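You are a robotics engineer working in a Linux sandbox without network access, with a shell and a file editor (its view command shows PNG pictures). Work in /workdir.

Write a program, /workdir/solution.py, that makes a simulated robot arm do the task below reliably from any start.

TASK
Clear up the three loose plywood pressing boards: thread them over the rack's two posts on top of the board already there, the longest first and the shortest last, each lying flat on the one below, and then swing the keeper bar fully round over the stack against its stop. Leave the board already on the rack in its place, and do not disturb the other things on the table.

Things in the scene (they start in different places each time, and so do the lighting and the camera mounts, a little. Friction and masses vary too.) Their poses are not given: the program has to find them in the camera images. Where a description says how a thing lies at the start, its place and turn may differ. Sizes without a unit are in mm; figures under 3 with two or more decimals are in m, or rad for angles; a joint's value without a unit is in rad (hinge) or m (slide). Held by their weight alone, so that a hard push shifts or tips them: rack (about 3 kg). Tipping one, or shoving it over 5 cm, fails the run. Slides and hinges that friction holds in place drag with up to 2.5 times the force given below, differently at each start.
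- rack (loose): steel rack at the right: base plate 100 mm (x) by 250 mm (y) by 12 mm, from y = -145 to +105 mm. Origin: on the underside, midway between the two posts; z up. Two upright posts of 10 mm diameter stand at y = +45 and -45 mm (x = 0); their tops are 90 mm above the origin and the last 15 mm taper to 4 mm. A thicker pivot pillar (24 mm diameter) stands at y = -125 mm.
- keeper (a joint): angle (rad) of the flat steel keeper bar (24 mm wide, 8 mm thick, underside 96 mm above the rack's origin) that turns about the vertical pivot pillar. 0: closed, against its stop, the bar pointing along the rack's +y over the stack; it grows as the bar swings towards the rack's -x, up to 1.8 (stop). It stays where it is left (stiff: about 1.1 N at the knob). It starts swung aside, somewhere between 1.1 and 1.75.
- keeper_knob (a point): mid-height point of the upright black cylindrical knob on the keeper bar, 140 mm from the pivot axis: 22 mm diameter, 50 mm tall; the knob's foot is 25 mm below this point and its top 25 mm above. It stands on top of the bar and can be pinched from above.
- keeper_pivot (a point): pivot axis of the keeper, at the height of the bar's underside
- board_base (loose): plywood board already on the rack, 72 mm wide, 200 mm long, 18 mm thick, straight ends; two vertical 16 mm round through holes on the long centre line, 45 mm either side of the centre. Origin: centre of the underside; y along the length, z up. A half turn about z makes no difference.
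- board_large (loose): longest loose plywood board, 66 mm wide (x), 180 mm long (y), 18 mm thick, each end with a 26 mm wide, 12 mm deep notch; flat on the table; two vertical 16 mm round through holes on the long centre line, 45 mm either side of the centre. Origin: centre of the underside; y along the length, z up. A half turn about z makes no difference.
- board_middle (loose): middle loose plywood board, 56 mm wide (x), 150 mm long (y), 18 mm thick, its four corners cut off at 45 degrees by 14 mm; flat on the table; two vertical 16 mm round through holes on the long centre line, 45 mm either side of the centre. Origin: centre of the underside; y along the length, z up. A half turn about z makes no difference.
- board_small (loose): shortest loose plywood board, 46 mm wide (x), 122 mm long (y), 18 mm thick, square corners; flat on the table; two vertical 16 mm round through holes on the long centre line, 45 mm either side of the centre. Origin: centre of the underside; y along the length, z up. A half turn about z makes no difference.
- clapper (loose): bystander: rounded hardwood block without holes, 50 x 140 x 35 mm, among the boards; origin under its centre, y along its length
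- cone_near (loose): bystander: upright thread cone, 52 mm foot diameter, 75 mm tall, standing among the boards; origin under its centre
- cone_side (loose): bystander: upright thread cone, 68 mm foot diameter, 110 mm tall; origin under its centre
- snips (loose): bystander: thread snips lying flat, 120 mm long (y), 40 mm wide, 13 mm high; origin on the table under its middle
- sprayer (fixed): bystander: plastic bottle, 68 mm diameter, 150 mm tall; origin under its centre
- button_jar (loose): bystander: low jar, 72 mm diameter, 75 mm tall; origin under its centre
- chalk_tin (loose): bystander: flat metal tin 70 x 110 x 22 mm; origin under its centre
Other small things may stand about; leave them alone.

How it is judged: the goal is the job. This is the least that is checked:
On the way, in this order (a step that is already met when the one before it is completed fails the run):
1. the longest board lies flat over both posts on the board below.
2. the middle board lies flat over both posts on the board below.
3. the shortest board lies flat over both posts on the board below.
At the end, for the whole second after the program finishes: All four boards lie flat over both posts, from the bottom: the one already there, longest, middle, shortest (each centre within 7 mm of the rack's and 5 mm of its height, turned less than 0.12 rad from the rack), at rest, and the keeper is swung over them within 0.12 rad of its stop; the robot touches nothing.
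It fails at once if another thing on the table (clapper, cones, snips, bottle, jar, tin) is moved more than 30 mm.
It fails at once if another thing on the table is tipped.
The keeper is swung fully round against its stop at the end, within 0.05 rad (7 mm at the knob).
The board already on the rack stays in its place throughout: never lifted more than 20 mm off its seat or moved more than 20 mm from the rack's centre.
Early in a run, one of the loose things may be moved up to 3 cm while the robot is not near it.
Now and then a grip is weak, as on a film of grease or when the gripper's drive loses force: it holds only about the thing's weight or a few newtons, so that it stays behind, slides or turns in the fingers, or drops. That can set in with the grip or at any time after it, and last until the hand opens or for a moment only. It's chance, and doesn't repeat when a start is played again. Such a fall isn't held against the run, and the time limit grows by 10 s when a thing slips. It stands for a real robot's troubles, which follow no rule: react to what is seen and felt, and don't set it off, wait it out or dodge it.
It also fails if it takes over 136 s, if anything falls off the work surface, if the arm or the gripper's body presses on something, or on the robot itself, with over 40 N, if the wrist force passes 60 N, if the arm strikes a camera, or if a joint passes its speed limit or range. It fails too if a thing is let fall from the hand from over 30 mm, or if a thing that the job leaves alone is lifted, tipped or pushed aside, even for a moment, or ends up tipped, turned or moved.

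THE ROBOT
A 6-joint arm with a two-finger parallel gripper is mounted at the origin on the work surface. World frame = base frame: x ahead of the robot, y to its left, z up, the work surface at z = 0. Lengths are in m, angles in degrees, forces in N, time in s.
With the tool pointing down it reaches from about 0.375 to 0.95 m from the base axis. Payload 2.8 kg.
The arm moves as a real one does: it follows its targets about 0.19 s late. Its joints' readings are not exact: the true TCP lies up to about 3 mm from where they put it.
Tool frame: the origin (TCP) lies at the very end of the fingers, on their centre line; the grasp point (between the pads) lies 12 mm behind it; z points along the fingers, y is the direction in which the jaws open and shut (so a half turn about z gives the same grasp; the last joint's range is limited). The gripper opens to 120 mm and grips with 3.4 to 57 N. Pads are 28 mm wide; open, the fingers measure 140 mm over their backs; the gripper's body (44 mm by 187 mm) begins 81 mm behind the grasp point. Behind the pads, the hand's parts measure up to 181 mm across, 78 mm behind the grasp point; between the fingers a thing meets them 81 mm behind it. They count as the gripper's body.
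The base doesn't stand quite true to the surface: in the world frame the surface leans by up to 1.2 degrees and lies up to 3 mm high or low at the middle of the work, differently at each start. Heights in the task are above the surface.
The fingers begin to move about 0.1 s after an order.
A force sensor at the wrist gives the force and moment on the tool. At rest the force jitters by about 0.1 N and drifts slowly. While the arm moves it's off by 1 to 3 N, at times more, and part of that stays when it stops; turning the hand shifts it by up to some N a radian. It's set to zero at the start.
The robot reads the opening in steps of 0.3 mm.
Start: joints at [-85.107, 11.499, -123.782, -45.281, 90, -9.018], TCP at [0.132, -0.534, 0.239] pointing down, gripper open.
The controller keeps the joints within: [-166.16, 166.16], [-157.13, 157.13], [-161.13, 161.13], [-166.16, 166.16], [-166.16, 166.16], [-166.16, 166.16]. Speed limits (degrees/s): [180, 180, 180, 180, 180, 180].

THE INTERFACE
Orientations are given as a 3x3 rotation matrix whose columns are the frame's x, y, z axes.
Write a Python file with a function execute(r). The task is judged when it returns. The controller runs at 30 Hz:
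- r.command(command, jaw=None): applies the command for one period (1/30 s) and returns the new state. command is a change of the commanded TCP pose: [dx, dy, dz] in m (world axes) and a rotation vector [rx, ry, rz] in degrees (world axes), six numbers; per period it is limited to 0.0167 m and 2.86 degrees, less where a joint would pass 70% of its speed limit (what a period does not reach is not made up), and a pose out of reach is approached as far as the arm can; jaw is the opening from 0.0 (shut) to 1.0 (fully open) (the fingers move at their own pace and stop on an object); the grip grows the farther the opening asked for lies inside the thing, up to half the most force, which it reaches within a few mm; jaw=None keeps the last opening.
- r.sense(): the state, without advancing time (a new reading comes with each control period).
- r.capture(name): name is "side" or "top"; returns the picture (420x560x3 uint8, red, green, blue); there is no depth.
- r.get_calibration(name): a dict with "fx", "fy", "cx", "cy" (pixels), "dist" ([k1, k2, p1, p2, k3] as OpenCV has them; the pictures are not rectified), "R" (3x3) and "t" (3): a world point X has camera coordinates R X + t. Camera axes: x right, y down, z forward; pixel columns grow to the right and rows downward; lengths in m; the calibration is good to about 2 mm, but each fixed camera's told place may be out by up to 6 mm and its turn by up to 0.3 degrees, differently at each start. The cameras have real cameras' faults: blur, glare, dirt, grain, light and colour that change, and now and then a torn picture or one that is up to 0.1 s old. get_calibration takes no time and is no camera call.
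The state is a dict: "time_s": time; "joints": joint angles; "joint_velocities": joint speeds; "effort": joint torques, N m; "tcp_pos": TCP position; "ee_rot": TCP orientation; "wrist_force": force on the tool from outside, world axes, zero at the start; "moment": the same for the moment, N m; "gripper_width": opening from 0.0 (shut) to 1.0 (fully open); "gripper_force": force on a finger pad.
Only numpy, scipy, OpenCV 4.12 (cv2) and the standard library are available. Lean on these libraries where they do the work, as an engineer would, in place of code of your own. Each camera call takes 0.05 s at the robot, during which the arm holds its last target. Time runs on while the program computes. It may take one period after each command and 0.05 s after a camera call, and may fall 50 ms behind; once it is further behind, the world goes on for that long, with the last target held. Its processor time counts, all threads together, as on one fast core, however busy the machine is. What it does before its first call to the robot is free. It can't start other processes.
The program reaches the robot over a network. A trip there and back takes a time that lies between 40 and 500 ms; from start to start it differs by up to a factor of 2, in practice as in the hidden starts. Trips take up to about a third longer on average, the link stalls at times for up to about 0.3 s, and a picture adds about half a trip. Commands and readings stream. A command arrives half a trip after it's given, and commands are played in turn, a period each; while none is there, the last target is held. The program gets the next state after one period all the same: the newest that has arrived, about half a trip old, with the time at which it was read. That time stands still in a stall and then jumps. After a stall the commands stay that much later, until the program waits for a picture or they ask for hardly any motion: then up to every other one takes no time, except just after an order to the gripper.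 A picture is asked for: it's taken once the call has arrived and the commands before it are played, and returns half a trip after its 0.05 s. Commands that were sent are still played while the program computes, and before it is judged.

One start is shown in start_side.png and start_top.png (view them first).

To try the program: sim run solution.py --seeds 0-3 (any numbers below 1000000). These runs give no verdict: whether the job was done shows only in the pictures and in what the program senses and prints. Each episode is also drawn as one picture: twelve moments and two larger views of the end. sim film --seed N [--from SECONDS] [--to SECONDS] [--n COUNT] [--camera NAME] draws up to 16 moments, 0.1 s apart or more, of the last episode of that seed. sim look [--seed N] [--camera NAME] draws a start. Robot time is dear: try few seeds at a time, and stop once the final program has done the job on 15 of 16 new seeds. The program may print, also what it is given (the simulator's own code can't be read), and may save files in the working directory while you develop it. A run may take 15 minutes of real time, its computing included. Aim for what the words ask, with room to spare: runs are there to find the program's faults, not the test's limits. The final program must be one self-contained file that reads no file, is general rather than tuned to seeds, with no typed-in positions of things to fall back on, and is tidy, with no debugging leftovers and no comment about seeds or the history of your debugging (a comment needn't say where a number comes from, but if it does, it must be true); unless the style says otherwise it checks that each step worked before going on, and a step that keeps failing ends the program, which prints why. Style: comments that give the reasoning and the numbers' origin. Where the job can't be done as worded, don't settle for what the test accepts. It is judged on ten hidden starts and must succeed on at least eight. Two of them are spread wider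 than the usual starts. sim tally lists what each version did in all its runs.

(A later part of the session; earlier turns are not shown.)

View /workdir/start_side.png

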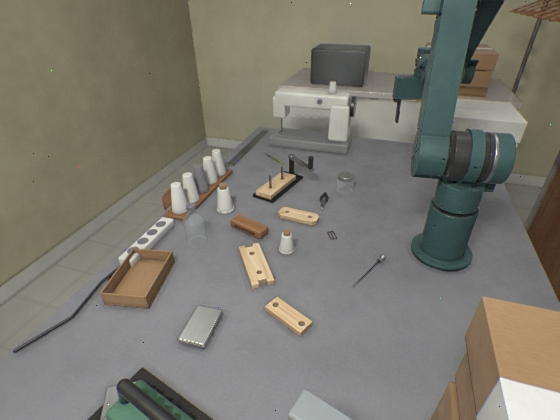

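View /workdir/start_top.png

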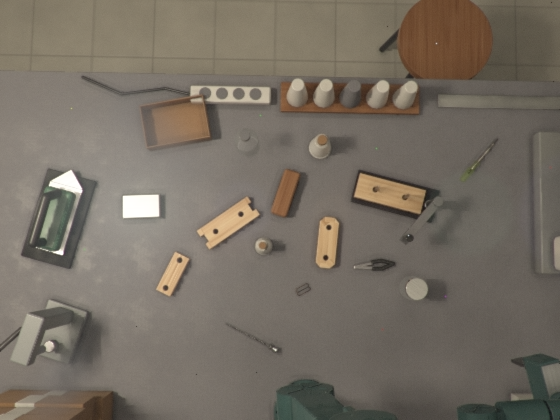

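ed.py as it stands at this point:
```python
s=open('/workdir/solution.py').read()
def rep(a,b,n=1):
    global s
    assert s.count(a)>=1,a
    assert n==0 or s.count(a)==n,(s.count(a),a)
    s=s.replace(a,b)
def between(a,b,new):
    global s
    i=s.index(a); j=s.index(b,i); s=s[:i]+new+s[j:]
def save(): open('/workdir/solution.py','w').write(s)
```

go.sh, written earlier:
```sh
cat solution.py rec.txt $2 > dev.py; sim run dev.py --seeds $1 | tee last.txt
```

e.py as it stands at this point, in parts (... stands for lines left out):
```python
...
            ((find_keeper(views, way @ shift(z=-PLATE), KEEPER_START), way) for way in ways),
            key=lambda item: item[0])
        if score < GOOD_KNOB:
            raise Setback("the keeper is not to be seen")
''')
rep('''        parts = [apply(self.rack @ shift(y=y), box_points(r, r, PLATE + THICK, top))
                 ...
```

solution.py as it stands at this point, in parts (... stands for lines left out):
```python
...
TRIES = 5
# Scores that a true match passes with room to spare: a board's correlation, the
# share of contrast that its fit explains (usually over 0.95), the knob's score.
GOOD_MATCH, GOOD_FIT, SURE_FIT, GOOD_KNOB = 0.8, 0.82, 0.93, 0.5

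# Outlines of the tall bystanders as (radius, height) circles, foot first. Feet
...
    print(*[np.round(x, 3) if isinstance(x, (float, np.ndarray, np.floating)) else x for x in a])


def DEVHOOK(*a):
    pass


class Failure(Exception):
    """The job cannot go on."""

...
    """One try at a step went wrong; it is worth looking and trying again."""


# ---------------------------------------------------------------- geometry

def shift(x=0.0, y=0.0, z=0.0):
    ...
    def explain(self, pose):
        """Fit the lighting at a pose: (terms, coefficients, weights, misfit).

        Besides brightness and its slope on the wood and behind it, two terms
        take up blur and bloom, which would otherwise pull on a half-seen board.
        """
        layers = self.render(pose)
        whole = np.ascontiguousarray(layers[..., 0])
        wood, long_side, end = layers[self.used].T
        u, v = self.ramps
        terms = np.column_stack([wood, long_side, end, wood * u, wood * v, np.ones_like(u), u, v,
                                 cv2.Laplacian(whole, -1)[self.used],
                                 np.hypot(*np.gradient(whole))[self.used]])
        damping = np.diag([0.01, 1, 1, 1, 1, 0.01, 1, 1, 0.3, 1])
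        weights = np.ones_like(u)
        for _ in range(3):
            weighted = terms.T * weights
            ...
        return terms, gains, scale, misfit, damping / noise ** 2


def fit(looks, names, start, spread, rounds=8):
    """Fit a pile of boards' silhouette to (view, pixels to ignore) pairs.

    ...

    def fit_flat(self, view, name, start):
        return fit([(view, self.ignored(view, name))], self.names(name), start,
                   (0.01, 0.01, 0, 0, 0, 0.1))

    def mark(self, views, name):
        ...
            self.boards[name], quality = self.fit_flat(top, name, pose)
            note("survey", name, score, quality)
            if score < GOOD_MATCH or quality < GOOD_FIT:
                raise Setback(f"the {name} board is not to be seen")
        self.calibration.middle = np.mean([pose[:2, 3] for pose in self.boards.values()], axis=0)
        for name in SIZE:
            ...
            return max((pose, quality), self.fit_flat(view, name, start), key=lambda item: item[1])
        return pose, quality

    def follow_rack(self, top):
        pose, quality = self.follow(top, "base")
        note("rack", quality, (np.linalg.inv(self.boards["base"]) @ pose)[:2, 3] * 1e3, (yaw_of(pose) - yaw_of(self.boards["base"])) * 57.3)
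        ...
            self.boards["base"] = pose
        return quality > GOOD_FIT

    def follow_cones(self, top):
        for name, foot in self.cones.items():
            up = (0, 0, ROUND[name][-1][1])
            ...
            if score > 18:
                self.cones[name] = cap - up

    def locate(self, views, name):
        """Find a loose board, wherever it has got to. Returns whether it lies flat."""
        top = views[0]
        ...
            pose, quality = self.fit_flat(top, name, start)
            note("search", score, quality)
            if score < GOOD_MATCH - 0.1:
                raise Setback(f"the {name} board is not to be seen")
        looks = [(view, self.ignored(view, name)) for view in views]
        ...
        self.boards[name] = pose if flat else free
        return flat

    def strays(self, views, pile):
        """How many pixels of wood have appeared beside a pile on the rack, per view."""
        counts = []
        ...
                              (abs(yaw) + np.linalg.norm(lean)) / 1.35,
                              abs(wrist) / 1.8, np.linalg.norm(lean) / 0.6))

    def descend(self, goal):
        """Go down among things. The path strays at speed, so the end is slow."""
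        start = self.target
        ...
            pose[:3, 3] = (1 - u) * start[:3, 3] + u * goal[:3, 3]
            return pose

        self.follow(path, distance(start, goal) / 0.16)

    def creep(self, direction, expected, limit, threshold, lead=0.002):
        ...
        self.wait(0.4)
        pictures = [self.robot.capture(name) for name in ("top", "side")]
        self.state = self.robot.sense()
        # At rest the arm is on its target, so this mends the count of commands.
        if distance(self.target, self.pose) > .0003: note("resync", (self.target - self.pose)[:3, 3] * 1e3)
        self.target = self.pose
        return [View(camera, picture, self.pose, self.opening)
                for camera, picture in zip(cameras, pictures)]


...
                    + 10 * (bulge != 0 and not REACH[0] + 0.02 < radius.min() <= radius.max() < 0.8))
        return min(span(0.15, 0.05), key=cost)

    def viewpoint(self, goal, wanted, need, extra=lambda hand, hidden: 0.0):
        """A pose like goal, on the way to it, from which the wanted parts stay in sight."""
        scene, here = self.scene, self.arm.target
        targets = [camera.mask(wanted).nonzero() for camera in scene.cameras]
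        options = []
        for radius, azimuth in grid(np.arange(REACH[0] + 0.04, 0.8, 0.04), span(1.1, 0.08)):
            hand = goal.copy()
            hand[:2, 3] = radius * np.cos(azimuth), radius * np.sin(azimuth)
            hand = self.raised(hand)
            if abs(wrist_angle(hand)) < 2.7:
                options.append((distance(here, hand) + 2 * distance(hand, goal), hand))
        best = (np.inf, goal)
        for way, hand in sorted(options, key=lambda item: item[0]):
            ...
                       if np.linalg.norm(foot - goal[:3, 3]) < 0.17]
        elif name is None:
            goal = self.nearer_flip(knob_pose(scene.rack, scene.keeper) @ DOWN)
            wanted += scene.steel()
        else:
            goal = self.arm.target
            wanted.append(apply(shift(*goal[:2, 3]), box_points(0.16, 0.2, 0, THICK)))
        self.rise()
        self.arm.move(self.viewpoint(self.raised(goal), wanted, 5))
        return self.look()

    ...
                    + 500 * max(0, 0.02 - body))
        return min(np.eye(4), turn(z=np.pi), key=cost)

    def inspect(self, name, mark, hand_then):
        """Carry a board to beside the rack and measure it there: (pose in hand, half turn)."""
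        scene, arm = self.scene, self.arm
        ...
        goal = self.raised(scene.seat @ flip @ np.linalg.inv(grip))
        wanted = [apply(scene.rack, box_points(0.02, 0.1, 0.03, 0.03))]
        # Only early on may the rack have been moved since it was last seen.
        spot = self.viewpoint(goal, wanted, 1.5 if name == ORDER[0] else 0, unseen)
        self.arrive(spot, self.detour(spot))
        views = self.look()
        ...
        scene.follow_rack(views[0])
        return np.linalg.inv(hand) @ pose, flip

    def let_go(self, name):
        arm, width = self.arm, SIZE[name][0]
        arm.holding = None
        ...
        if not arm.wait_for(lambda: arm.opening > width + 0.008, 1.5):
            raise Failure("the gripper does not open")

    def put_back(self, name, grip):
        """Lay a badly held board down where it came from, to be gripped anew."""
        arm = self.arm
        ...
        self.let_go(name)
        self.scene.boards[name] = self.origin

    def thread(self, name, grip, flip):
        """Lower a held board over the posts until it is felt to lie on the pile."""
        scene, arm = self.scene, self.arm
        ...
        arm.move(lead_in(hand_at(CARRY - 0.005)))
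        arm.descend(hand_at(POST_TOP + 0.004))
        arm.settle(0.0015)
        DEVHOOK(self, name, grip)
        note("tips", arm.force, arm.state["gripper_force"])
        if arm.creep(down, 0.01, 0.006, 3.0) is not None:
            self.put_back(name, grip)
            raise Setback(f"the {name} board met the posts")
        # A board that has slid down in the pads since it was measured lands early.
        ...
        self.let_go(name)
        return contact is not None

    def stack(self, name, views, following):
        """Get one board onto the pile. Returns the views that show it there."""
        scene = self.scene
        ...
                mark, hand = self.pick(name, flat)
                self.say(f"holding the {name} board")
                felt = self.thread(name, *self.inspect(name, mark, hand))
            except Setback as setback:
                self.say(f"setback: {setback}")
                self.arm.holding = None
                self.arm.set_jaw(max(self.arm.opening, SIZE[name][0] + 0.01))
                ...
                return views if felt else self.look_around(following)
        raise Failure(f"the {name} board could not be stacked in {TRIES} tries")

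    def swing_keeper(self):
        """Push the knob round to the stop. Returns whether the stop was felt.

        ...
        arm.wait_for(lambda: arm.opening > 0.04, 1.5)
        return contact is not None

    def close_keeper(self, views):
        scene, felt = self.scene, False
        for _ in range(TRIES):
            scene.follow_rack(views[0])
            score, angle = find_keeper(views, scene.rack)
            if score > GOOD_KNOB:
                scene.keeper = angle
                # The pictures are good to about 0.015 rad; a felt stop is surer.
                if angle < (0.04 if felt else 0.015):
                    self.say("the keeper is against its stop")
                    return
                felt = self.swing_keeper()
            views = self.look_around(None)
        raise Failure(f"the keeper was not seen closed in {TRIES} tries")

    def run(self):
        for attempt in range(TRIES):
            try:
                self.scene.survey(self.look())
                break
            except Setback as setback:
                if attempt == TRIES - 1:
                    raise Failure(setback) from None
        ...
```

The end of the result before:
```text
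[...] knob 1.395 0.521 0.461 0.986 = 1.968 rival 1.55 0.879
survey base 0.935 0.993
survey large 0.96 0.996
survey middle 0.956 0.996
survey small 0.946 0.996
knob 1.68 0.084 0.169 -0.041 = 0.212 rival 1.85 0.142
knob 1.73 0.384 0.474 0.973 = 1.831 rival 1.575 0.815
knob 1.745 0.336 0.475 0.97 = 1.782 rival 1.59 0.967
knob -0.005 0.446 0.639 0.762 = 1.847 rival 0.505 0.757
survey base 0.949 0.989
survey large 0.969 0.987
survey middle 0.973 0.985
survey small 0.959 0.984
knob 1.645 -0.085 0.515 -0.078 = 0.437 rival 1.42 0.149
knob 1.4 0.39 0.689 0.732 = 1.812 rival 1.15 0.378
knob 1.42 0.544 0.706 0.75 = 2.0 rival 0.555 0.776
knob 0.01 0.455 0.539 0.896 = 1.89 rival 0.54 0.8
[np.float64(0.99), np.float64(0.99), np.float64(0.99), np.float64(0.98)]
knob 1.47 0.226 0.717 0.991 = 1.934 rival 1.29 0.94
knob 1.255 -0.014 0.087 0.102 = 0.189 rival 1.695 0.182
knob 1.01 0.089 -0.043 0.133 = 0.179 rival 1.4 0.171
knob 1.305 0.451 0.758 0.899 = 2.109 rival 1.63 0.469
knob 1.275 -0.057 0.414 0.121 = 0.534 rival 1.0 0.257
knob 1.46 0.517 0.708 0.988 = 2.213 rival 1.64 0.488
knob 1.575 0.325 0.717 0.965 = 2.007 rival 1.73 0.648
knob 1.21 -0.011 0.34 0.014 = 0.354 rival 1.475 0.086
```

```bash
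cd /workdir; cat > tear.py <<'E'
import pickle,cv2,numpy as np,glob,sys
np.set_printoptions(linewidth=220)
g=lambda i: np.clip(cv2.Sobel(cv2.GaussianBlur(i.astype(np.float32).mean(2),(0,0),1),-1,1,0),-40,40)
N=0;O=[]
for f in glob.glob('data/r_*.pkl'):
    log,pics,cal=pickle.load(open(f,'rb'))
    for n in('top','side'):
        P=[p for p in pics if p[0]==n]; G=[g(p[1]) for p in P]; M=np.median(G,0)
        if len(P)<4: continue
        for k,B in enumerate(G):
            N+=1; sh=np.arange(-30,31); c=np.array([(M*np.roll(B,s,1))[:,30:-30].sum(1) for s in sh]).reshape(61,-1,6).sum(2)
            bad=(c.max(0)>1.6*c[30])
            if bad.sum()>1: print(f,n,k,np.flatnonzero(bad)*6,sh[c.argmax(0)][bad]); O.append(P[k][1][...,::-1])
print(N)
if O: cv2.imwrite('t.png',np.hstack(O[:3]))
E
python3 tear.py
```

```bash
cd /workdir; sed -n '/^class Job/,$p' solution.py | head -5; grep -n "origin\|scene.views\|self.views" solution.py
```

```text
data/r_0c8769.pkl top 9 [282 360] [-11  19]
136
```

```text
class Job:
    def __init__(self, robot):
        self.arm = Arm(robot)
        self.home = self.arm.pose
        self.origin = None  # where the board in hand was picked up
508:    """The frame under the knob at the height of the rack's origin, y along the bar."""
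627:        self.views = None  # the last views taken with an empty hand
707:        self.boards, self.keeper, self.views = {}, None, views
785:        for view, before in zip(views, self.views):
809:        top, board = self.views[0], self.boards.get(name)
1029:        self.origin = None  # where the board in hand was picked up
1177:        mark = scene.mark(scene.views, name) if flat else None
1200:        self.origin = scene.boards.pop(name)
1219:        grip = np.linalg.inv(hand_then) @ self.origin
1223:        behind = [dilate(view.wooden & ~view.camera.mask([board_corners(name, self.origin)], 3), 2)
1224:                  | view.camera.mask(scene.corners("base"), 3) for view in scene.views]
1229:        top = scene.views[0]
1282:        hand = self.origin @ np.linalg.inv(grip)
1289:        self.scene.boards[name] = self.origin
1325:                scene.views = views
```

```bash
cd /workdir; cat > e.py <<'E'
from ed import *
rep("0.8, 0.82, 0.93, 0.5","0.8, 0.75, 0.9, 1.2")
rep('''# ---------------------------------------------------------------- geometry''','''class Unseen(Setback):
    """The pictures did not show what was needed."""


# ---------------------------------------------------------------- geometry''')
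rep('raise Setback(f"the {name} board is not to be seen")','raise Unseen(f"the {name} board is not to be seen")',0)
rep('raise Setback("the keeper is not','raise Unseen("the keeper is not')
rep('''        terms = np.column_stack([wood, long_side, end, wood * u, wood * v, np.ones_like(u), u, v,
                                 cv2.Laplacian(whole, -1)[self.used],
                                 np.hypot(*np.gradient(whole))[self.used]])
        damping = np.diag([0.01, 1, 1, 1, 1, 0.01, 1, 1, 0.3, 1])
''','''        terms = np.column_stack([wood, long_side, end, np.ones_like(u),
                                 cv2.Laplacian(whole, -1)[self.used],
                                 np.hypot(*np.gradient(whole))[self.used], u, v,
                                 *(wood * ramp for ramp in (u, v, u * u, u * v, v * v))])
        damping = np.diag([0.01, 1, 1, 0.01, 0.3] + 8 * [1])
''')
rep("Besides brightness and its slope on the wood and behind it, two terms\n        take up","Besides smoothly varying brightness on the wood and behind it, two terms\n        take up")
rep('''        self.views = None  # the last views taken with an empty hand
''','''        self.views = None  # the views in which the current board was last found
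        self.origin = None  # where it lay then, once it has been picked up
''')
between("    def follow_rack(self","    def follow_cones",'''    def follow_rack(self, views):
        top, side = views
        old = self.boards["base"]
        pose, quality = self.follow(top, "base")
        note("rack", quality, (np.linalg.inv(old) @ pose)[:2, 3] * 1e3, (yaw_of(pose) - yaw_of(old)) * 57.3)
        if quality < GOOD_FIT:
            return
        posts = [(0, HOLE_Y, 0), (0, -HOLE_Y, 0)]
        if np.linalg.norm(apply(pose, posts) - apply(old, posts), axis=1).max() > 0.0035:
            # It has been moved, unless the other camera still shows it where it was.
            check, quality = self.follow(side, "base")
            if quality < GOOD_FIT or distance(check, pose) < distance(check, old) + 0.001:
                self.boards["base"] = pose
        elif len(self.pile) == 1 and not (top.hidden & self.top.mask(self.corners("base"))).any():
            # Only a bare base board in full view improves on the pose: boards on
            # top of it blur its outline by their play on the posts.
            self.boards["base"] = pose

''')
between("    def locate(self","    def strays",'''    def backdrop(self, name):
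        """Per camera, the wood other than a board that was seen before it was picked up."""
        return [dilate(view.wooden & ~view.camera.mask([board_corners(name, self.origin)], 3), 2)
                | view.camera.mask(self.corners("base"), 3) for view in self.views]

    def locate(self, views, name):
        """Find a loose board, wherever it has got to. Returns whether it lies flat."""
        top, known = views[0], self.boards.get(name)
        looks = [(view, self.ignored(view, name)) for view in views]
        if known is None:
            looks = [(view, mask | wood) for (view, mask), wood in zip(looks, self.backdrop(name))]
            score, start = search_table(*looks[0], name, self.plane)
            note("search", score, start[:3, 3])
            if score < GOOD_MATCH - 0.2:
                raise Unseen(f"the {name} board is not to be seen")
            pose, quality = fit(looks[:1], [name], start, IN_PLANE)
        else:
            self.boards[name] = self.lying(centre_of(known), yaw_of(known), 0)
            pose, quality = self.follow(top, name)
        free, both = fit(looks, [name], pose, ANY_WAY, 12)
        heights = self.calibration.height(board_corners(name, free)[::2])
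        note("locate", name, quality, both, heights * 1e3)
        agreed = both > GOOD_FIT and abs(heights.mean()) < 0.005 and np.ptp(heights) < 0.011
        if quality > GOOD_FIT and (agreed or known is not None and distance(pose, known) < 0.003
                                   and self.calibration.height(known[:3, 3]) < 0.003):
            self.boards[name] = pose
            return True
        # After a fall it may lie on something: try it at other heights and slants.
        for height, pitch in itertools.product((0.015, 0.04, 0.07, 0.095), (-0.25, 0.25)):
            if both < 0.96:
                start = self.lying(centre_of(pose), yaw_of(pose), height) @ turn(x=pitch)
                free, both = max((free, both), fit(looks, [name], start, ANY_WAY, 12),
                                 key=lambda item: item[1])
        heights = self.calibration.height(board_corners(name, free)[::2])
        note("aslant", both, heights * 1e3)
        if both > GOOD_FIT + 0.1 and heights.min() > -0.006 and free[2, 2] > 0.7:
            self.boards[name] = free
            return False
        if quality > GOOD_FIT + 0.1:
            # One camera alone is believed when it says the same twice.
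            self.boards[name] = pose
        elif self.origin is not None:
            self.boards.pop(name, None)
        raise Unseen(f"the {name} board cannot be measured")

''')
rep('''                   (0.01, 0.01, 0, 0, 0, 0.1))''','''                   IN_PLANE)''')
rep('''def fit(looks''','''# How far a fit may stray from its start, for a board that lies flat or anyhow.
IN_PLANE = (0.01, 0.01, 0, 0, 0, 0.1)
ANY_WAY = (0.01, 0.01, 0.02, 0.2, 0.15, 0.1)


def fit(looks''')
rep("        self.origin = None  # where the board in hand was picked up\n","")
rep("self.origin = scene.boards.pop(name)","scene.origin = scene.boards.pop(name)")
rep('''        # At rest the arm is on its target, so this mends the count of commands.
        if distance(self.target, self.pose) > .0003: note("resync", (self.target - self.pose)[:3, 3] * 1e3)
        self.target = self.pose
        return [View(camera, picture, self.pose, self.opening)
''','''        seen = self.pose
        if distance(self.target, self.pose) > 0.00025:
            # At rest the arm is on its target, so this mends the count of commands.
            self.wait(0.4)
            note("resync", (self.target - self.pose)[:3, 3] * 1e3)
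            self.target = self.pose
        return [View(camera, picture, seen, self.opening)
''')
rep("def descend(self, goal):","def descend(self, goal, speed=0.16):")
rep("distance(start, goal) / 0.16","distance(start, goal) / speed")
rep("def viewpoint(self, goal, wanted, need, extra","def viewpoint(self, goal, wanted, need, pull, extra")
rep('''"""A pose like goal, on the way to it, from which the wanted parts stay in sight."""''','''"""A pose like goal, on the way to it, from which the wanted parts stay in sight.

        need weighs their sight, and pull the distance from goal, against the way there.
        """''')
rep("distance(here, hand) + 2 * distance(hand, goal)","distance(here, hand) + pull * distance(hand, goal)")
rep("wanted, 5))","wanted, 5, 1.5))")
rep("else 0, unseen)","else 0, 4, unseen)")
rep('''            wanted += scene.steel()
''','''            wanted = scene.steel() + scene.corners("base")
''')
rep("wanted, 5, 1.5))","wanted, 5 if name else 10, 1.5))")
rep('''            goal = self.arm.target
            wanted.append(''','''            goal = self.arm.pose
            wanted.append(''')
between("    def inspect(self","    def let_go",'''    def show_board(self, name, grip, flip, behind):
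        """Carry a board to where the cameras see it best, close to the rack."""
        scene, top = self.scene, self.scene.views[0]
        edge, value = template(name, 0.006)
        edge = edge[np.abs(value - 0.5) < 0.49]
        # Should it drop while it is looked at, it had better land on bare table.
        table = cv2.medianBlur(cv2.convertScaleAbs(top.grey), 61)
        busy = (behind[0] | scene.top.mask(scene.steel())
                | (np.abs(top.grey - table) > 0.3 * table) & top.camera.mask([apply(
                    scene.rack, box_points(0.3, 0.3, 0, 0))]) & ~top.hidden
                & ~top.camera.mask([board_corners(name, scene.origin)], 4)).astype(np.float32)

        def drawbacks(hand, hidden):
            points = apply(hand @ grip, edge)
            under = points * (1, 1, 0)
            cost = scene.top.sample(busy, under, [(0, 0, 0)]).mean()
            cost += sum(0.5 for foot in scene.cones.values()
                        if np.linalg.norm(under - foot, axis=1).min() < 0.05)
            for weight, camera, wood, robot in zip((1.5, 0.7), scene.cameras, behind, hidden):
                u, v = np.clip(camera.pixel(points), 0, np.subtract(camera.shape[::-1], 1)).astype(int).T
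                cost += weight * (wood[v, u] | robot[v, u]).mean()
            return cost

        goal = self.raised(scene.seat @ flip @ np.linalg.inv(grip))
        wanted = [apply(scene.rack, box_points(0.02, 0.1, 0.03, 0.03))]
        # Only early on may the rack have been moved since it was last seen.
        spot = self.viewpoint(goal, wanted, 1.5 if name == ORDER[0] else 0, 4, drawbacks)
        note("spot", (spot - goal)[:2, 3])
        self.arrive(spot, self.detour(spot))

    def inspect(self, name, mark, hand_then):
        """Measure how a board sits in the hand: (its pose in the hand, the seat's half turn)."""
        scene, arm = self.scene, self.arm
        grip = np.linalg.inv(hand_then) @ scene.origin
        grip[1, 3] = 0
        flip, behind = self.plan_release(name, grip), scene.backdrop(name)
        self.show_board(name, grip, flip, behind)
        # The pads fix the board across them; it can slide and turn in their plane.
        spread = (0.003, 0.01, 0.004, 0.05, 0.004, 0.008)
        # Anything but the expected is only believed at a second look.
        for _ in range(2):
            views = self.look()
            arm.wait(1 / RATE)
            hand = arm.pose
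            looks = [(view, view.hidden | wood) for view, wood in zip(views, behind)]
            pose, quality = fit(looks, [name], hand @ grip, spread, 12)
            slip = np.linalg.inv(hand @ grip) @ pose
            note("held", name, quality, slip[:3, 3] * 1e3, Rotation.from_matrix(slip[:3, :3]).as_rotvec(degrees=True), arm.state["gripper_force"])
            firm = quality > GOOD_FIT and np.abs(slip[:3, 3]).max() < 0.005 and abs(slip[2, 1]) < 0.05
            if firm:
                break
        tips = apply(np.linalg.inv(pose) @ hand, box_points(PAD_HALF, 0, 0, 0))[:, 2].min()
        if quality < GOOD_FIT or not 0 < tips < 0.012 or abs(slip[2, 1]) > 0.15:
            self.put_back(name, hand_then)
            raise Setback(f"the {name} board has slipped in the fingers")
        if firm and mark is not None and abs(slip[2, 3]) < 0.003:
            singles = [fit([look], [name], pose, (0.005, 0.005, 0, 0, 0, 0)) for look in looks]
            scene.calibration.add_held(mark, hand_then, hand, [
                (camera, camera.pixel(centre_of(single)))
                for camera, (single, score) in zip(scene.cameras, singles) if score > GOOD_FIT])
            scene.recalibrate()
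            pose, _ = fit(looks, [name], pose, spread)
        scene.follow_rack(views)
        return np.linalg.inv(hand) @ pose, flip

''')
between("    def put_back(self","    def thread",'''    def put_back(self, name, hand_then):
        """Lay a badly held board down where it came from, to be gripped anew."""
        arm = self.arm
        self.rise()
        arm.move(lead_in(self.raised(hand_then)))
        # Slowly, for an end that hangs down meets the table first and turns back.
        arm.descend(shift(z=0.014) @ hand_then, 0.1)
        arm.settle(0.001)
        arm.creep(-self.scene.plane[:3, 2], 0.012, 0.015, 4.0)
        self.let_go(name)
        self.scene.boards[name] = self.scene.origin

''')
rep("def thread(self, name, grip, flip):","def thread(self, name, hand_then, grip, flip):")
rep("self.put_back(name, grip)","self.put_back(name, hand_then)")
between("    def stack(self","    def swing_keeper",'''    def look_from_afar(self):
        """Look from the start pose, where the arm hides nothing."""
        self.rise()
        self.arm.move(self.home)
        return self.look()

    def stack(self, name, views, following):
        """Get one board onto the pile. Returns the views that show it there."""
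        scene, arm = self.scene, self.arm
        scene.origin = None
        for _ in range(TRIES):
            felt = unseen = False
            try:
                scene.follow_cones(views[0])
                scene.follow_rack(views)
                flat = scene.locate(views, name)
                scene.views = views
                mark, hand = self.pick(name, flat)
                self.say(f"holding the {name} board")
                felt = self.thread(name, hand, *self.inspect(name, mark, hand))
            except Setback as setback:
                self.say(f"setback: {setback}")
                unseen, arm.holding = isinstance(setback, Unseen), None
                arm.set_jaw(max(arm.opening, SIZE[name][0] + 0.01))
                arm.wait(0.3)
            views = self.look_from_afar() if unseen else self.look_around(following if felt else name)
            # A board that drops when it is over the posts may well have landed right.
            if name not in scene.boards and scene.is_seated(views, name, felt):
                scene.pile.append(name)
                self.say(f"the {name} board is on the pile")
                return views if felt else self.look_around(following)
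        raise Failure(f"the {name} board could not be stacked in {TRIES} tries")

''')
between("    def close_keeper","    def run(self",'''    def close_keeper(self, views):
        scene, least, felt = self.scene, KEEPER_START, False
        for _ in range(TRIES):
            scene.follow_rack(views)
            score, angle = find_keeper(views, scene.rack, least)
            if score < GOOD_KNOB:
                views = self.look_from_afar()
                continue
            # The pictures are good to about 0.015 rad; a felt stop is surer.
            if angle < (0.04 if felt else 0.015):
                self.say("the keeper is against its stop")
                return
            scene.keeper = angle
            least, felt = -0.05, self.swing_keeper()
            views = self.look_around(None)
        raise Failure(f"the keeper was not seen closed in {TRIES} tries")

''')
rep("            except Setback as setback:\n                if attempt","            except Unseen as setback:\n                if attempt")
rep('''        DEVHOOK(self, name, grip)
''','')
rep("def DEVHOOK(*a):\n    pass\n\n\n","")
save()
E
python3 e.py; time sh go.sh 100-107 | grep -v "^    \(mark\|survey\|cal\|tips\)"
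```

```text
seed 100: ran (93.07 s, 1.01 s of it while the program computed)
  peaks (forces smoothed over 0.04 s; joint_speed as a share of its limit): {'wrist_N': 16.6, 'joint_speed': 0.41}
  printed:
    knob 1.67 -0.003 0.047 0.123 = 0.17 rival 1.42 0.116
    knob 1.535 0.436 0.756 0.984 = 2.176 rival 1.81 0.558
    resync [-0.463  4.432 -4.065]
    rack 0.987 [-0.046  0.395] -0.059
    locate large 0.995 0.987 [-1.267 -0.227 -0.739  0.301]
    grasp large body 0.069 fingers 0.092 open 0.09 lean 0.0 along 0.0
    resync [ 0.018 -0.031  0.482]
    wrist [-1.5 -4.   0. ] 8.068 6.371
    hover 0.987 [-0.069  0.197  0.001]
    touch -0.843
    grip 65.908 28.485 [-0.516 -0.091  1.107]
      19.9 s  holding the large board
    spot [0.144 0.176]
    resync [-0.029  0.027 -0.481]
    held large 0.955 [-0.683 -0.098 -0.573] [-0.56  -0.002 -0.146] 28.485
    rack 0.989 [ 0.02  -0.262] 0.0
    low [-0.236 -0.117 -0.503] 28.485
    seat [ 0.245 -0.185  0.622]
    seated large True [0, 0] [90.682 14.257]
      35.7 s  the large board is on the pile
    rack 0.982 [0.748 0.833] 0.181
    locate middle 0.995 0.984 [-1.306 -0.17   0.117  1.254]
    grasp middle body 0.171 fingers 0.17 open 0.08 lean 0.0 along 0.0
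    grip 55.835 28.534 [ 0.093  0.093 -0.008]
      41.0 s  holding the middle board
    spot [0.127 0.074]
    resync [-0.042 -0.02   0.37 ]
    held middle 0.953 [ 1.754  0.525 -2.173] [-0.508 -0.074 -0.447] 28.5
    rack 0.975 [1.193 0.42 ] -0.245
    low [-0.174  0.162 -0.862] 28.498
    seat [ 0.209 -0.2   -0.349]
    resync [ 0.06   0.018 -0.357]
    seated middle True [0, 0] [39.987 21.037]
      58.8 s  the middle board is on the pile
    rack 0.969 [0.369 1.417] 0.099
    locate small 0.996 0.983 [0.153 0.378 0.098 0.324]
    grasp small body 0.103 fingers 0.1 open 0.07 lean 0.0 along 0.0
    grip 45.761 28.481 [-0.089  0.238  0.199]
      63.7 s  holding the small board
    spot [0.024 0.187]
    held small 0.983 [ 0.297 -0.761 -0.252] [ 0.309  0.09  -0.263] 28.481
    rack 0.956 [-0.361  0.85 ] -0.128
    low [-0.259  0.089 -0.406] 28.48
    seat [ 0.058 -0.295  0.054]
    seated small True [0, 0] [73.868 15.791]
      78.3 s  the small board is on the pile
    rack 0.968 [-0.833  1.438] -0.147
    knob 1.535 0.447 0.871 0.979 = 2.296 rival 1.805 0.385
    keeper [-2.203 -0.649 -1.466]
    stop [-0.275  0.754 -0.269]
    rack 0.977 [0.268 0.488] -0.311
    knob -0.01 0.396 0.64 0.901 = 1.938 rival 0.465 0.689
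      91.5 s  the keeper is against its stop
      91.5 s  done
    REC 4e76db
seed 101: ran (91.47 s, 1.35 s of it while the program computed)
  peaks (forces smoothed over 0.04 s; joint_speed as a share of its limit): {'wrist_N': 19.69, 'joint_speed': 0.41}
  printed:
    knob 1.75 0.478 0.399 0.958 = 1.836 rival 1.595 0.936
    knob 1.445 0.018 0.126 0.232 = 0.376 rival 1.185 0.227
    resync [-0.131  1.751 -3.734]
    rack 0.994 [0.007 0.137] -0.171
    locate large 0.997 0.854 [ 1.316  0.172 -1.462 -2.606]
    grasp large body 0.045 fingers 0.066 open 0.09 lean 0.0 along 0.0
    wrist [-1.5 -1.   0. ] 7.723 5.604
    hover 0.858 [-0.454  0.602 -0.015]
    touch -0.695
    grip 65.908 28.468 [-0.316 -0.166  0.377]
      18.5 s  holding the large board
    spot [-0.16   0.083]
    held large 0.977 [ 0.185  1.399 -0.566] [-0.446 -0.08   0.005] 28.467
    rack 0.993 [0.051 0.099] -0.016
    low [ 0.177 -0.194 -1.75 ] 28.468
    seat [ 0.408 -0.333 -1.376]
    seated large True [0, 0] [61.865  8.774]
      34.5 s  the large board is on the pile
    rack 0.985 [1.301 0.169] -0.114
    locate middle 0.998 0.991 [ 2.239 -0.168 -0.37  -2.777]
    grasp middle body 0.055 fingers 0.064 open 0.08 lean 0.0 along 0.0
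    grip 55.835 28.442 [-0.132 -0.471 -0.016]
      39.9 s  holding the middle board
    spot [0.113 0.002]
    held middle 0.968 [1.482 0.094 0.573] [-1.338 -0.029 -0.139] 28.44
    rack 0.978 [ 1.082 -0.047] 0.155
    low [ 0.197 -0.32  -0.961] 28.44
    seat [ 0.138 -0.192 -0.022]
    seated middle True [0, 0] [25.367  7.079]
      55.5 s  the middle board is on the pile
    rack 0.98 [-0.103  0.076] -0.026
    locate small 0.999 0.992 [ 2.027  1.052 -0.296 -1.271]
    grasp small body 0.03 fingers 0.01 open 0.07 lean 0.0 along 0.0
    grip 45.761 15.658 [-0.44  -0.053  0.202]
      60.8 s  holding the small board
    spot [0.082 0.063]
    held small 0.951 [-1.297  0.862  2.487] [-0.601 -0.043  0.007] 28.467
    rack 0.984 [-0.855  0.669] 0.721
    low [ 0.069  0.071 -0.375] 28.466
    seat [ 0.23  -0.6    2.213]
    seated small True [0, 0] [34.631  8.889]
      75.8 s  the small board is on the pile
    rack 0.977 [-0.511  0.999] -0.119
    knob 1.735 0.552 0.597 0.947 = 2.096 rival 1.58 0.776
    keeper [-1.226 -0.554 -0.851]
    stop [-0.163 -0.796  0.224]
    rack 0.982 [ 1.015 -1.111] -0.316
    knob 0.005 0.513 0.764 0.784 = 2.061 rival 0.28 0.545
      89.9 s  the keeper is against its stop
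      89.9 s  done
    REC bb9fc6
seed 102: stopped at 146.01 s: out of time (146.01 s, 2.6 s of it while the program computed)
  peaks (forces smoothed over 0.04 s; joint_speed as a share of its limit): {'wrist_N': 23.0, 'joint_speed': 0.49}
  printed:
    knob 1.86 -0.011 0.078 0.24 = 0.317 rival 1.04 0.26
    knob 1.7 0.412 0.58 0.979 = 1.97 rival 1.855 0.961
    resync [-0.256  1.323 -1.605]
    rack 0.986 [-0.033 -0.049] 0.09
    locate large 0.999 0.846 [1.87  3.048 0.335 1.513]
    grasp large body 0.032 fingers 0.046 open 0.09 lean 0.0 along 0.0
    resync [ 0.197 -0.088  0.531]
    wrist [-1.  -0.5  0. ] 10.082 6.833
    hover 0.826 [ 0.635 -1.184 -0.004]
    touch -3.311
    grip 65.908 28.523 [ 0.003 -0.199  0.219]
      19.1 s  holding the large board
    spot [-0.    0.23]
    held large 0.783 [ 1.414  1.868 -0.053] [-1.572 -0.05  -0.267] 28.499
    rack 0.986 [-0.03  -0.088] 0.028
    low [-0.185 -0.226 -0.768] 28.499
    seat [ 0.506 -0.296  4.213]
    seated large True [0, 0] [61.584 55.836]
      34.2 s  the large board is on the pile
    rack 0.979 [1.717 0.301] 0.249
    locate middle 0.998 0.854 [ 2.445  1.757 -0.368 -1.055]
    grasp middle body 0.055 fingers 0.053 open 0.08 lean 0.0 along 0.0
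    grip 55.835 28.5 [ 0.127 -0.133 -0.298]
      39.6 s  holding the middle board
    spot [0.103 0.075]
    held middle 0.786 [ 0.279 -0.35   1.177] [ 1.288  0.079 -0.095] 28.494
    rack 0.991 [ 1.746 -0.54 ] 0.142
    low [ 0.051 -0.259 -0.847] 28.501
    seat [ 0.264 -0.633  7.183]
    seated middle True [0, 0] [41.4   41.365]
      54.2 s  the middle board is on the pile
    rack 0.972 [0.672 0.89 ] 0.225
    locate small 0.998 0.853 [1.211 8.446 1.487 8.722]
    grasp small body 1.0 fingers 1.0 open 0.07 lean 0.0 along 0.0
    grip 45.761 28.497 [-0.039  0.077  0.05 ]
      58.9 s  holding the small board
    spot [-0.094  0.002]
    held small 0.846 [ 1.767 -1.711  4.998] [-2.445  0.014  0.088] 28.496
      71.5 s  setback: the small board has slipped in the fingers
    rack 0.972 [0.616 0.93 ] 0.244
    locate small 0.998 0.855 [2.237 7.281 2.707 7.75 ]
    grasp small body 1.0 fingers 1.0 open 0.07 lean 0.0 along 0.0
    grip 45.761 28.496 [ 0.316 -0.074  0.185]
      79.9 s  holding the small board
    spot [-0.094  0.002]
    held small 0.853 [ 1.914 -1.672  5.119] [-2.534  0.001  0.124] 28.496
    held small 0.842 [ 1.41  -1.537  5.006] [-2.454  0.008  0.025] 28.496
      94.2 s  setback: the small board has slipped in the fingers
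    rack 0.973 [0.552 0.984] 0.212
    locate small 0.998 0.846 [1.543 7.426 2.498 8.381]
    grasp small body 1.0 fingers 1.0 open 0.07 lean 0.0 along 0.0
    grip 45.761 28.497 [ 0.079  0.065 -0.027]
     102.9 s  holding the small board
    spot [-0.094  0.002]
    held small 0.841 [ 1.658 -1.642  5.025] [-2.526  0.006  0.038] 28.496
    held small 0.853 [ 1.41  -1.63   4.986] [-2.589  0.009  0.006] 28.496
     117.5 s  setback: the small board has slipped in the fingers
    rack 0.971 [0.579 0.984] 0.22
    locate small 0.998 0.854 [1.608 7.716 2.458 8.567]
    grasp small body 1.0 fingers 1.0 open 0.07 lean 0.0 along 0.0
    grip 45.761 28.497 [-0.196  0.382  0.258]
     125.8 s  holding the small board
    spot [-0.094  0.002]
    held small 0.846 [ 2.02  -1.67   5.511] [-2.072 -0.021  0.036] 28.496
    held small 0.836 [ 1.351 -1.577  5.016] [-2.592 -0.018  0.01 ] 28.496
     140.1 s  setback: the small board has slipped in the fingers
    rack 0.972 [0.644 0.915] 0.211
    locate small 0.998 0.851 [2.328 8.196 2.301 8.17 ]
    grasp small body 1.0 fingers 1.0 open 0.07 lean 0.0 along 0.0
seed 103: ran (98.32 s, 1.38 s of it while the program computed)
  peaks (forces smoothed over 0.04 s; joint_speed as a share of its limit): {'wrist_N': 22.55, 'joint_speed': 0.42}
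  printed:
    resync [-0.018  0.255 -0.297]
    knob 1.55 0.525 0.778 0.993 = 2.296 rival 1.725 0.935
    knob 1.78 -0.233 0.121 0.1 = 0.221 rival 1.335 0.168
    resync [-0.396  4.803 -6.452]
    rack 0.995 [-0.219 -0.035] 0.233
    locate large 0.974 0.974 [-0.102  4.01  -1.761  2.351]
    grasp large body 0.094 fingers 0.116 open 0.09 lean 0.0 along 0.0
    wrist [-4.  5.  0.] 9.08 6.596
    hover 0.987 [-0.254 -0.417 -0.003]
    touch -2.254
    grip 65.908 28.568 [ 0.029 -0.392 -0.225]
      20.1 s  holding the large board
    spot [-0.164  0.139]
    held large 0.988 [0.439 0.54  0.911] [-0.09  -0.009 -0.177] 28.497
    rack 0.997 [0.006 0.151] -0.071
    low [ 0.065 -0.225 -1.638] 28.498
    seat [ 0.184 -0.814  1.994]
    resync [-0.164 -0.018 -0.425]
    seated large True [0, 0] [17.805  7.167]
      36.7 s  the large board is on the pile
    rack 0.988 [0.761 0.757] -0.169
    locate middle 0.971 0.974 [ 1.366  2.928 -4.781 -3.219]
    grasp middle body 1.0 fingers 1.0 open 0.08 lean 0.0 along 0.0
    grip 55.835 28.497 [-0.367  0.238  0.384]
      42.3 s  holding the middle board
    spot [0.069 0.064]
    resync [0.174 0.003 0.429]
    held middle 0.973 [ 2.176  7.485 -1.661] [ 0.048 -0.034 -0.026] 28.494
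    held middle 0.982 [ 0.197  8.664 -0.906] [ 0.792 -0.109  0.179] 28.494
    rack 0.987 [1.21 0.44] -0.655
    low [-0.499 -0.166 -0.658] 28.494
    seat [ 0.237 -0.388  1.923]
    seated middle True [0, 0] [9.317 7.353]
      61.0 s  the middle board is on the pile
    rack 0.985 [-0.432  1.186] -0.252
    locate small 0.979 0.982 [ 1.651  3.109 -2.782 -1.324]
    grasp small body 0.082 fingers 0.108 open 0.07 lean 0.0 along 0.0
    grip 45.761 28.5 [ 0.063 -0.222  0.369]
      66.6 s  holding the small board
    spot [0.07  0.064]
    held small 0.98 [-2.075 -0.843 -0.233] [ 1.577  0.017 -0.179] 28.495
    rack 0.989 [0.145 0.215] -0.587
    low [ 0.371 -0.261 -0.582] 28.494
    seat [ 0.262 -0.574  0.201]
    seated small True [0, 0] [15.124 11.857]
      83.5 s  the small board is on the pile
    rack 0.976 [-1.007  0.539] -0.272
    knob 1.545 0.476 0.817 0.991 = 2.284 rival 1.72 0.805
    keeper [-1.466 -1.269 -1.186]
    stop [0.138 0.889 0.131]
    rack 0.98 [-0.014  0.217] -0.368
    knob 0.005 0.391 0.788 0.967 = 2.145 rival 0.225 0.771
      96.7 s  the keeper is against its stop
      96.7 s  done
    REC 38464b
seed 104: ran (122.53 s, 3.13 s of it while the program computed)
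  peaks (forces smoothed over 0.04 s; joint_speed as a share of its limit): {'wrist_N': 19.57, 'joint_speed': 0.46}
  printed:
    knob 1.395 -0.001 0.28 0.077 = 0.357 rival 1.24 0.297
    knob 1.545 0.524 0.501 0.996 = 2.021 rival 1.39 0.588
    resync [-0.149  1.713 -3.688]
    rack 0.991 [0.011 0.035] -0.028
    locate large 0.998 0.0 [-3.942 -0.413 -2.176  1.353]
    grasp large body 0.099 fingers 0.088 open 0.09 lean 0.0 along 0.0
    wrist [-6.   1.5  0. ] 9.03 6.319
    hover 0.0 [-1.171  1.437  0.002]
    touch -2.225
    grip 65.908 28.587 [-0.441  0.651  0.973]
      16.1 s  holding the large board
    spot [0.13 0.13]
    held large 0.885 [-0.636 -0.815 -1.057] [-0.762 -0.061  0.204] 28.483
    rack 0.985 [-0.054  1.243] -0.149
    low [-0.216 -0.175 -1.104] 28.483
    seat [ 0.278 -0.37  -0.938]
    seated large True [0, 0] [95.62  76.309]
      29.7 s  the large board is on the pile
    rack 0.985 [0.277 0.966] -0.139
    locate middle 0.996 0.904 [13.081 -1.304 11.932 -2.454]
    aslant 0.907 [3.979 6.465 2.594 5.079]
    grasp middle body 0.021 fingers 0.028 open 0.08 lean -0.48 along 0.0
    grip 55.547 28.529 [ 0.055  0.235 -0.297]
      35.6 s  holding the middle board
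    spot [-0.1    0.049]
    held middle 0.0 [0.261 1.575 1.191] [-4.388  0.026 -0.033] 28.491
    held middle 0.795 [0.21  1.752 1.682] [-3.748  0.033 -0.187] 28.491
    rack 0.985 [0.435 1.428] -0.393
    low [-0.349 -0.095 -0.976] 28.49
    seat [ 0.475 -0.195  5.623]
    seated middle True [0, 0] [72.19  62.373]
      49.0 s  the middle board is on the pile
    rack 0.984 [-0.885  1.087] -0.089
    locate small 0.998 0.968 [-1.18  -1.391 -0.076 -0.287]
    grasp small body 0.028 fingers 0.042 open 0.07 lean 0.0 along 0.0
    grip 45.761 28.541 [ 0.131 -0.036  0.475]
      54.3 s  holding the small board
    spot [-0.1    0.049]
    held small 0.836 [-0.995 -2.23   5.391] [-0.226 -0.028  0.021] 28.468
    held small 0.825 [-0.592 -2.4    5.549] [ 0.232 -0.025  0.156] 28.469
      66.8 s  setback: the small board has slipped in the fingers
    rack 0.984 [-0.917  1.047] -0.137
    locate small 0.999 0.94 [-0.185 -0.609  4.558  4.135]
    grasp small body 0.028 fingers 0.042 open 0.07 lean 0.0 along 0.0
    grip 46.049 4.177 [-0.308  0.263  0.449]
      75.2 s  holding the small board
    spot [-0.1    0.049]
    held small 0.844 [-1.355 -2.466  5.456] [-1.551 -0.012  0.018] 28.465
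    held small 0.933 [-0.491 -2.436  4.492] [ 0.124 -0.041  0.086] 28.464
      87.7 s  setback: the small board has slipped in the fingers
    rack 0.985 [-0.932  1.083] -0.13
    locate small 0.999 0.953 [-0.854 -0.365  1.109  1.598]
    grasp small body 0.028 fingers 0.041 open 0.07 lean 0.0 along 0.0
    grip 46.049 3.782 [0.077 0.323 0.26 ]
      96.1 s  holding the small board
    spot [-0.1    0.049]
    held small 0.882 [-1.072 -2.266  2.535] [-1.444 -0.047 -0.181] 17.149
    rack 0.977 [-0.739  1.022] -0.153
    low [ 0.19   0.184 -1.541] 17.149
    seat [ 0.316 -0.245 -1.523]
    seated small True [0, 0] [58.628 53.17 ]
     110.4 s  the small board is on the pile
    rack 0.974 [-1.174  1.166] -0.111
    knob 1.54 0.644 0.528 0.994 = 2.166 rival 1.385 0.469
    keeper [-1.639 -1.092 -0.859]
    stop [-0.424 -0.962 -0.013]
    rack 0.968 [ 0.088 -0.998] -0.353
    knob -0.0 0.626 0.586 0.678 = 1.89 rival 0.235 0.739
     121.0 s  the keeper is against its stop
     121.0 s  done
    REC 2bdbd9
seed 105: ran (86.68 s, 1.11 s of it while the program computed)
  peaks (forces smoothed over 0.04 s; joint_speed as a share of its limit): {'wrist_N': 19.72, 'joint_speed': 0.41}
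  printed:
    knob 1.49 0.259 0.5 0.989 = 1.747 rival 1.335 0.823
    knob 1.635 -0.012 0.081 0.072 = 0.153 rival 1.475 0.101
    resync [-0.229  1.349 -1.401]
    rack 0.993 [-0.004 -0.093] -0.155
    locate large 0.994 0.87 [ 0.448  3.252 -2.65   0.154]
    grasp large body 0.134 fingers 0.116 open 0.09 lean 0.0 along 0.0
    resync [ 0.101 -0.078  0.312]
    wrist [1.5 6.5 0. ] 8.75 6.689
    hover 0.883 [-1.093 -0.905  0.012]
    touch 1.411
    grip 65.908 28.449 [-1.226  0.256  1.614]
      16.5 s  holding the large board
    spot [0.    0.224]
    held large 0.942 [ 1.698  0.274 -2.146] [-0.377  0.081 -0.372] 28.443
    rack 0.951 [-0.028  0.117] -0.075
    low [ 0.295  0.046 -1.976] 28.442
    seat [ 0.141 -0.335 -0.527]
    seated large True [0, 0] [47.588 24.218]
      30.8 s  the large board is on the pile
    rack 0.972 [0.803 1.044] -0.159
    locate middle 0.982 0.839 [ 1.87   1.043 -0.061 -0.888]
    grasp middle body 0.04 fingers 0.068 open 0.08 lean 0.0 along 0.0
    grip 55.835 28.446 [0.004 0.425 0.187]
      35.8 s  holding the middle board
    spot [ 0.09  -0.012]
    held middle 0.948 [ 0.091  0.516 -4.026] [-0.814  0.048 -0.131] 28.5
    rack 0.992 [0.444 0.786] -0.092
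    low [ 0.039 -0.539 -0.957] 28.5
    seat [ 0.285 -0.395 -0.631]
    seated middle True [0, 0] [25.341 29.96 ]
      50.1 s  the middle board is on the pile
    rack 0.972 [0.368 0.846] -0.01
    locate small 0.994 0.914 [ 0.14  -2.661 -5.142 -7.943]
    grasp small body 0.076 fingers 0.015 open 0.07 lean 0.0 along 0.0
    grip 45.761 28.499 [-0.469 -0.113  0.206]
      55.4 s  holding the small board
    spot [0.076 0.054]
    held small 0.856 [ 0.561 -0.022 -5.471] [-1.036  0.02  -0.115] 28.494
    held small 0.847 [ 0.246  0.144 -5.363] [-0.956  0.023 -0.212] 28.494
    rack 0.976 [0.547 0.416] -0.233
    low [-0.451 -0.039 -0.979] 28.494
    seat [ 0.16  -0.523 -2.07 ]
    seated small True [0, 0] [35.982 19.605]
      72.3 s  the small board is on the pile
    rack 0.96 [-0.074  0.699] -0.102
    knob 1.49 0.243 0.431 0.988 = 1.662 rival 1.335 0.679
    keeper [-1.641 -0.69  -1.704]
    stop [-0.279 -0.905  0.064]
    rack 0.973 [0.367 0.1  ] -0.158
    knob -0.005 0.371 0.627 0.849 = 1.848 rival 0.245 0.636
      85.1 s  the keeper is against its stop
      85.1 s  done
    REC b5f5cf
seed 106: ran (91.27 s, 1.03 s of it while the program computed)
  peaks (forces smoothed over 0.04 s; joint_speed as a share of its limit): {'wrist_N': 18.56, 'joint_speed': 0.42}
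  printed:
    resync [-0.045  0.272 -0.358]
    knob 1.33 0.472 0.649 0.952 = 2.073 rival 1.075 0.571
    knob 1.775 -0.008 0.073 0.044 = 0.118 rival 1.15 0.111
    resync [-0.323  4.809 -6.383]
    rack 0.996 [-0.052 -0.116] 0.023
    locate large 0.998 0.987 [ 1.017  1.089 -0.356 -0.284]
    grasp large body 0.062 fingers 0.071 open 0.09 lean 0.0 along 0.0
    wrist [-1.5 -3.5  0. ] 7.794 5.717
    hover 0.976 [-0.003 -0.01  -0.   ]
    touch -0.559
    grip 65.908 28.568 [-0.603 -0.806  0.95 ]
      18.1 s  holding the large board
    spot [0.112 0.145]
    held large 0.988 [ 3.834  2.396 -4.891] [-0.368 -0.    -0.476] 28.499
    rack 0.995 [ 0.009 -0.012] 0.074
    low [ 0.092 -0.086 -0.532] 28.5
    seat [ 0.233 -0.159 -1.834]
    seated large True [0, 0] [31.137 10.561]
      34.1 s  the large board is on the pile
    rack 0.986 [-0.64   1.504] -0.018
    locate middle 0.998 0.991 [-0.03  -0.01  -0.623 -0.603]
    grasp middle body 0.105 fingers 0.098 open 0.08 lean 0.0 along 0.0
    grip 55.835 28.498 [-0.043  0.013  0.541]
      39.4 s  holding the middle board
    spot [0.102 0.093]
    held middle 0.994 [-2.068  0.758  1.131] [ 0.186  0.03  -0.388] 28.498
    rack 0.99 [-0.692  0.492] 0.161
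    low [ 0.115 -0.091  0.189] 28.498
    seat [ 0.405 -0.099 -0.758]
    resync [-0.053  0.008 -0.238]
    seated middle True [0, 0] [30.729 11.925]
      56.0 s  the middle board is on the pile
    rack 0.987 [-0.911  1.521] -0.075
    locate small 0.998 0.988 [-0.243 -0.078 -0.662 -0.497]
    grasp small body 0.086 fingers 0.079 open 0.07 lean 0.0 along 0.0
    grip 45.761 28.483 [-0.371 -0.733  0.897]
      61.2 s  holding the small board
    spot [-0.093  0.021]
    held small 0.984 [ 0.231  1.94  -0.926] [-0.289 -0.022 -0.199] 28.484
    rack 0.99 [-0.408  1.019] 0.125
    low [ 0.081 -0.083  0.053] 28.483
    seat [-0.172 -0.421 -1.55 ]
    seated small True [0, 0] [44.641 12.158]
      76.4 s  the small board is on the pile
    rack 0.979 [-1.223  1.228] -0.022
    knob 1.33 0.425 0.679 0.942 = 2.046 rival 1.08 0.606
    keeper [-1.345 -1.134 -0.304]
    stop [-0.174  0.488  0.323]
    resync [0.184 0.119 0.248]
    rack 0.991 [-0.73   1.025] 0.048
    knob 0.025 0.237 0.767 0.727 = 1.731 rival 0.185 0.671
      89.6 s  the keeper is against its stop
      89.6 s  done
    REC e815c4
seed 107: ran (84.57 s, 1.75 s of it while the program computed)
  peaks (forces smoothed over 0.04 s; joint_speed as a share of its limit): {'wrist_N': 21.47, 'joint_speed': 0.54}
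  printed:
    knob 1.185 0.354 0.755 0.951 = 2.061 rival 1.03 0.281
    knob 1.4 -0.011 0.123 0.111 = 0.234 rival 1.755 0.172
    resync [-0.258  1.724 -3.73 ]
    rack 0.99 [-0.018 -0.084] 0.105
    locate large 0.998 0.991 [ 0.476  0.228 -1.852 -2.101]
    grasp large body 0.182 fingers 0.176 open 0.09 lean 0.0 along 0.0
    wrist [-0.5 -3.5  0. ] 8.556 5.743
    hover 0.994 [  1.737 -20.737   0.146]
       8.4 s  setback: the large board has been moved
    rack 0.994 [0.038 0.079] 0.033
    locate large 0.997 0.994 [ 0.606  0.381 -0.767 -0.992]
    grasp large body 0.076 fingers 0.023 open 0.09 lean 0.0 along 0.0
    wrist [ 0.  -0.5  0. ] 8.0 5.486
    hover 0.994 [-0.116  0.074 -0.001]
    touch 0.277
    grip 65.908 28.492 [ 0.052 -0.177  0.916]
      21.8 s  holding the large board
    spot [-0.143  0.078]
    held large 0.954 [0.981 1.83  0.145] [-1.223 -0.025 -0.181] 28.489
    rack 0.993 [0.097 0.317] 0.03
    low [ 0.606  0.232 -0.999] 28.489
    seat [ 0.218 -0.619  1.777]
    seated large True [0, 0] [16.79   5.631]
      35.6 s  the large board is on the pile
    rack 0.988 [-0.186  0.546] 0.041
    locate middle 0.996 0.994 [ 0.104 -0.702  0.335 -0.471]
    grasp middle body 0.024 fingers 0.051 open 0.08 lean 0.0 along 0.0
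    grip 55.835 28.554 [0.13  0.23  0.047]
      40.5 s  holding the middle board
    spot [0.057 0.179]
    held middle 0.979 [-1.015  0.898 -0.315] [ 0.693 -0.028  0.074] 28.452
    rack 0.987 [-0.301  0.217] 0.074
    low [ 0.31   0.581 -0.947] 28.452
    seat [ 0.213 -0.424  0.518]
    seated middle True [0, 0] [7.006 4.351]
      54.3 s  the middle board is on the pile
    rack 0.984 [-0.548  0.618] -0.009
    locate small 0.997 0.99 [ 0.483 -0.013 -5.085 -5.581]
    grasp small body 0.076 fingers 0.043 open 0.07 lean 0.0 along 0.0
    grip 45.761 28.48 [0.478 0.305 0.484]
      59.3 s  holding the small board
    spot [0.111 0.065]
    held small 0.946 [ 1.007  0.578 -0.37 ] [ 1.261 -0.019 -0.293] 28.478
    rack 0.987 [-0.171 -0.574] -0.161
    low [ 0.217  0.304 -0.628] 28.477
    seat [-0.038 -0.298  0.111]
    seated small True [0, 0] [9.249 7.199]
      73.3 s  the small board is on the pile
    rack 0.975 [-0.04  0.45] 0.262
    knob 1.19 0.455 0.545 0.784 = 1.785 rival 1.445 0.255
    keeper [-1.741 -0.168 -2.181]
    stop [-0.048 -0.61   0.028]
    rack 0.968 [0.098 0.064] -0.238
    knob -0.025 0.384 0.545 0.905 = 1.834 rival 0.23 0.411
      83.0 s  the keeper is against its stop
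      83.0 s  done
    REC f96256
seed 100 drawn, picture: /workdir/pics/film_20_100.png
seed 101 drawn, picture: /workdir/pics/film_20_101.png
seed 102 drawn, picture: /workdir/pics/film_20_102.png
seed 103 drawn, picture: /workdir/pics/film_20_103.png
seed 104 drawn, picture: /workdir/pics/film_20_104.png
seed 105 drawn, picture: /workdir/pics/film_20_105.png
seed 106 drawn, picture: /workdir/pics/film_20_106.png
seed 107 drawn, picture: /workdir/pics/film_20_107.png
8 run

real	13m41.793s
user	0m0.078s
sys	0m0.045s
```

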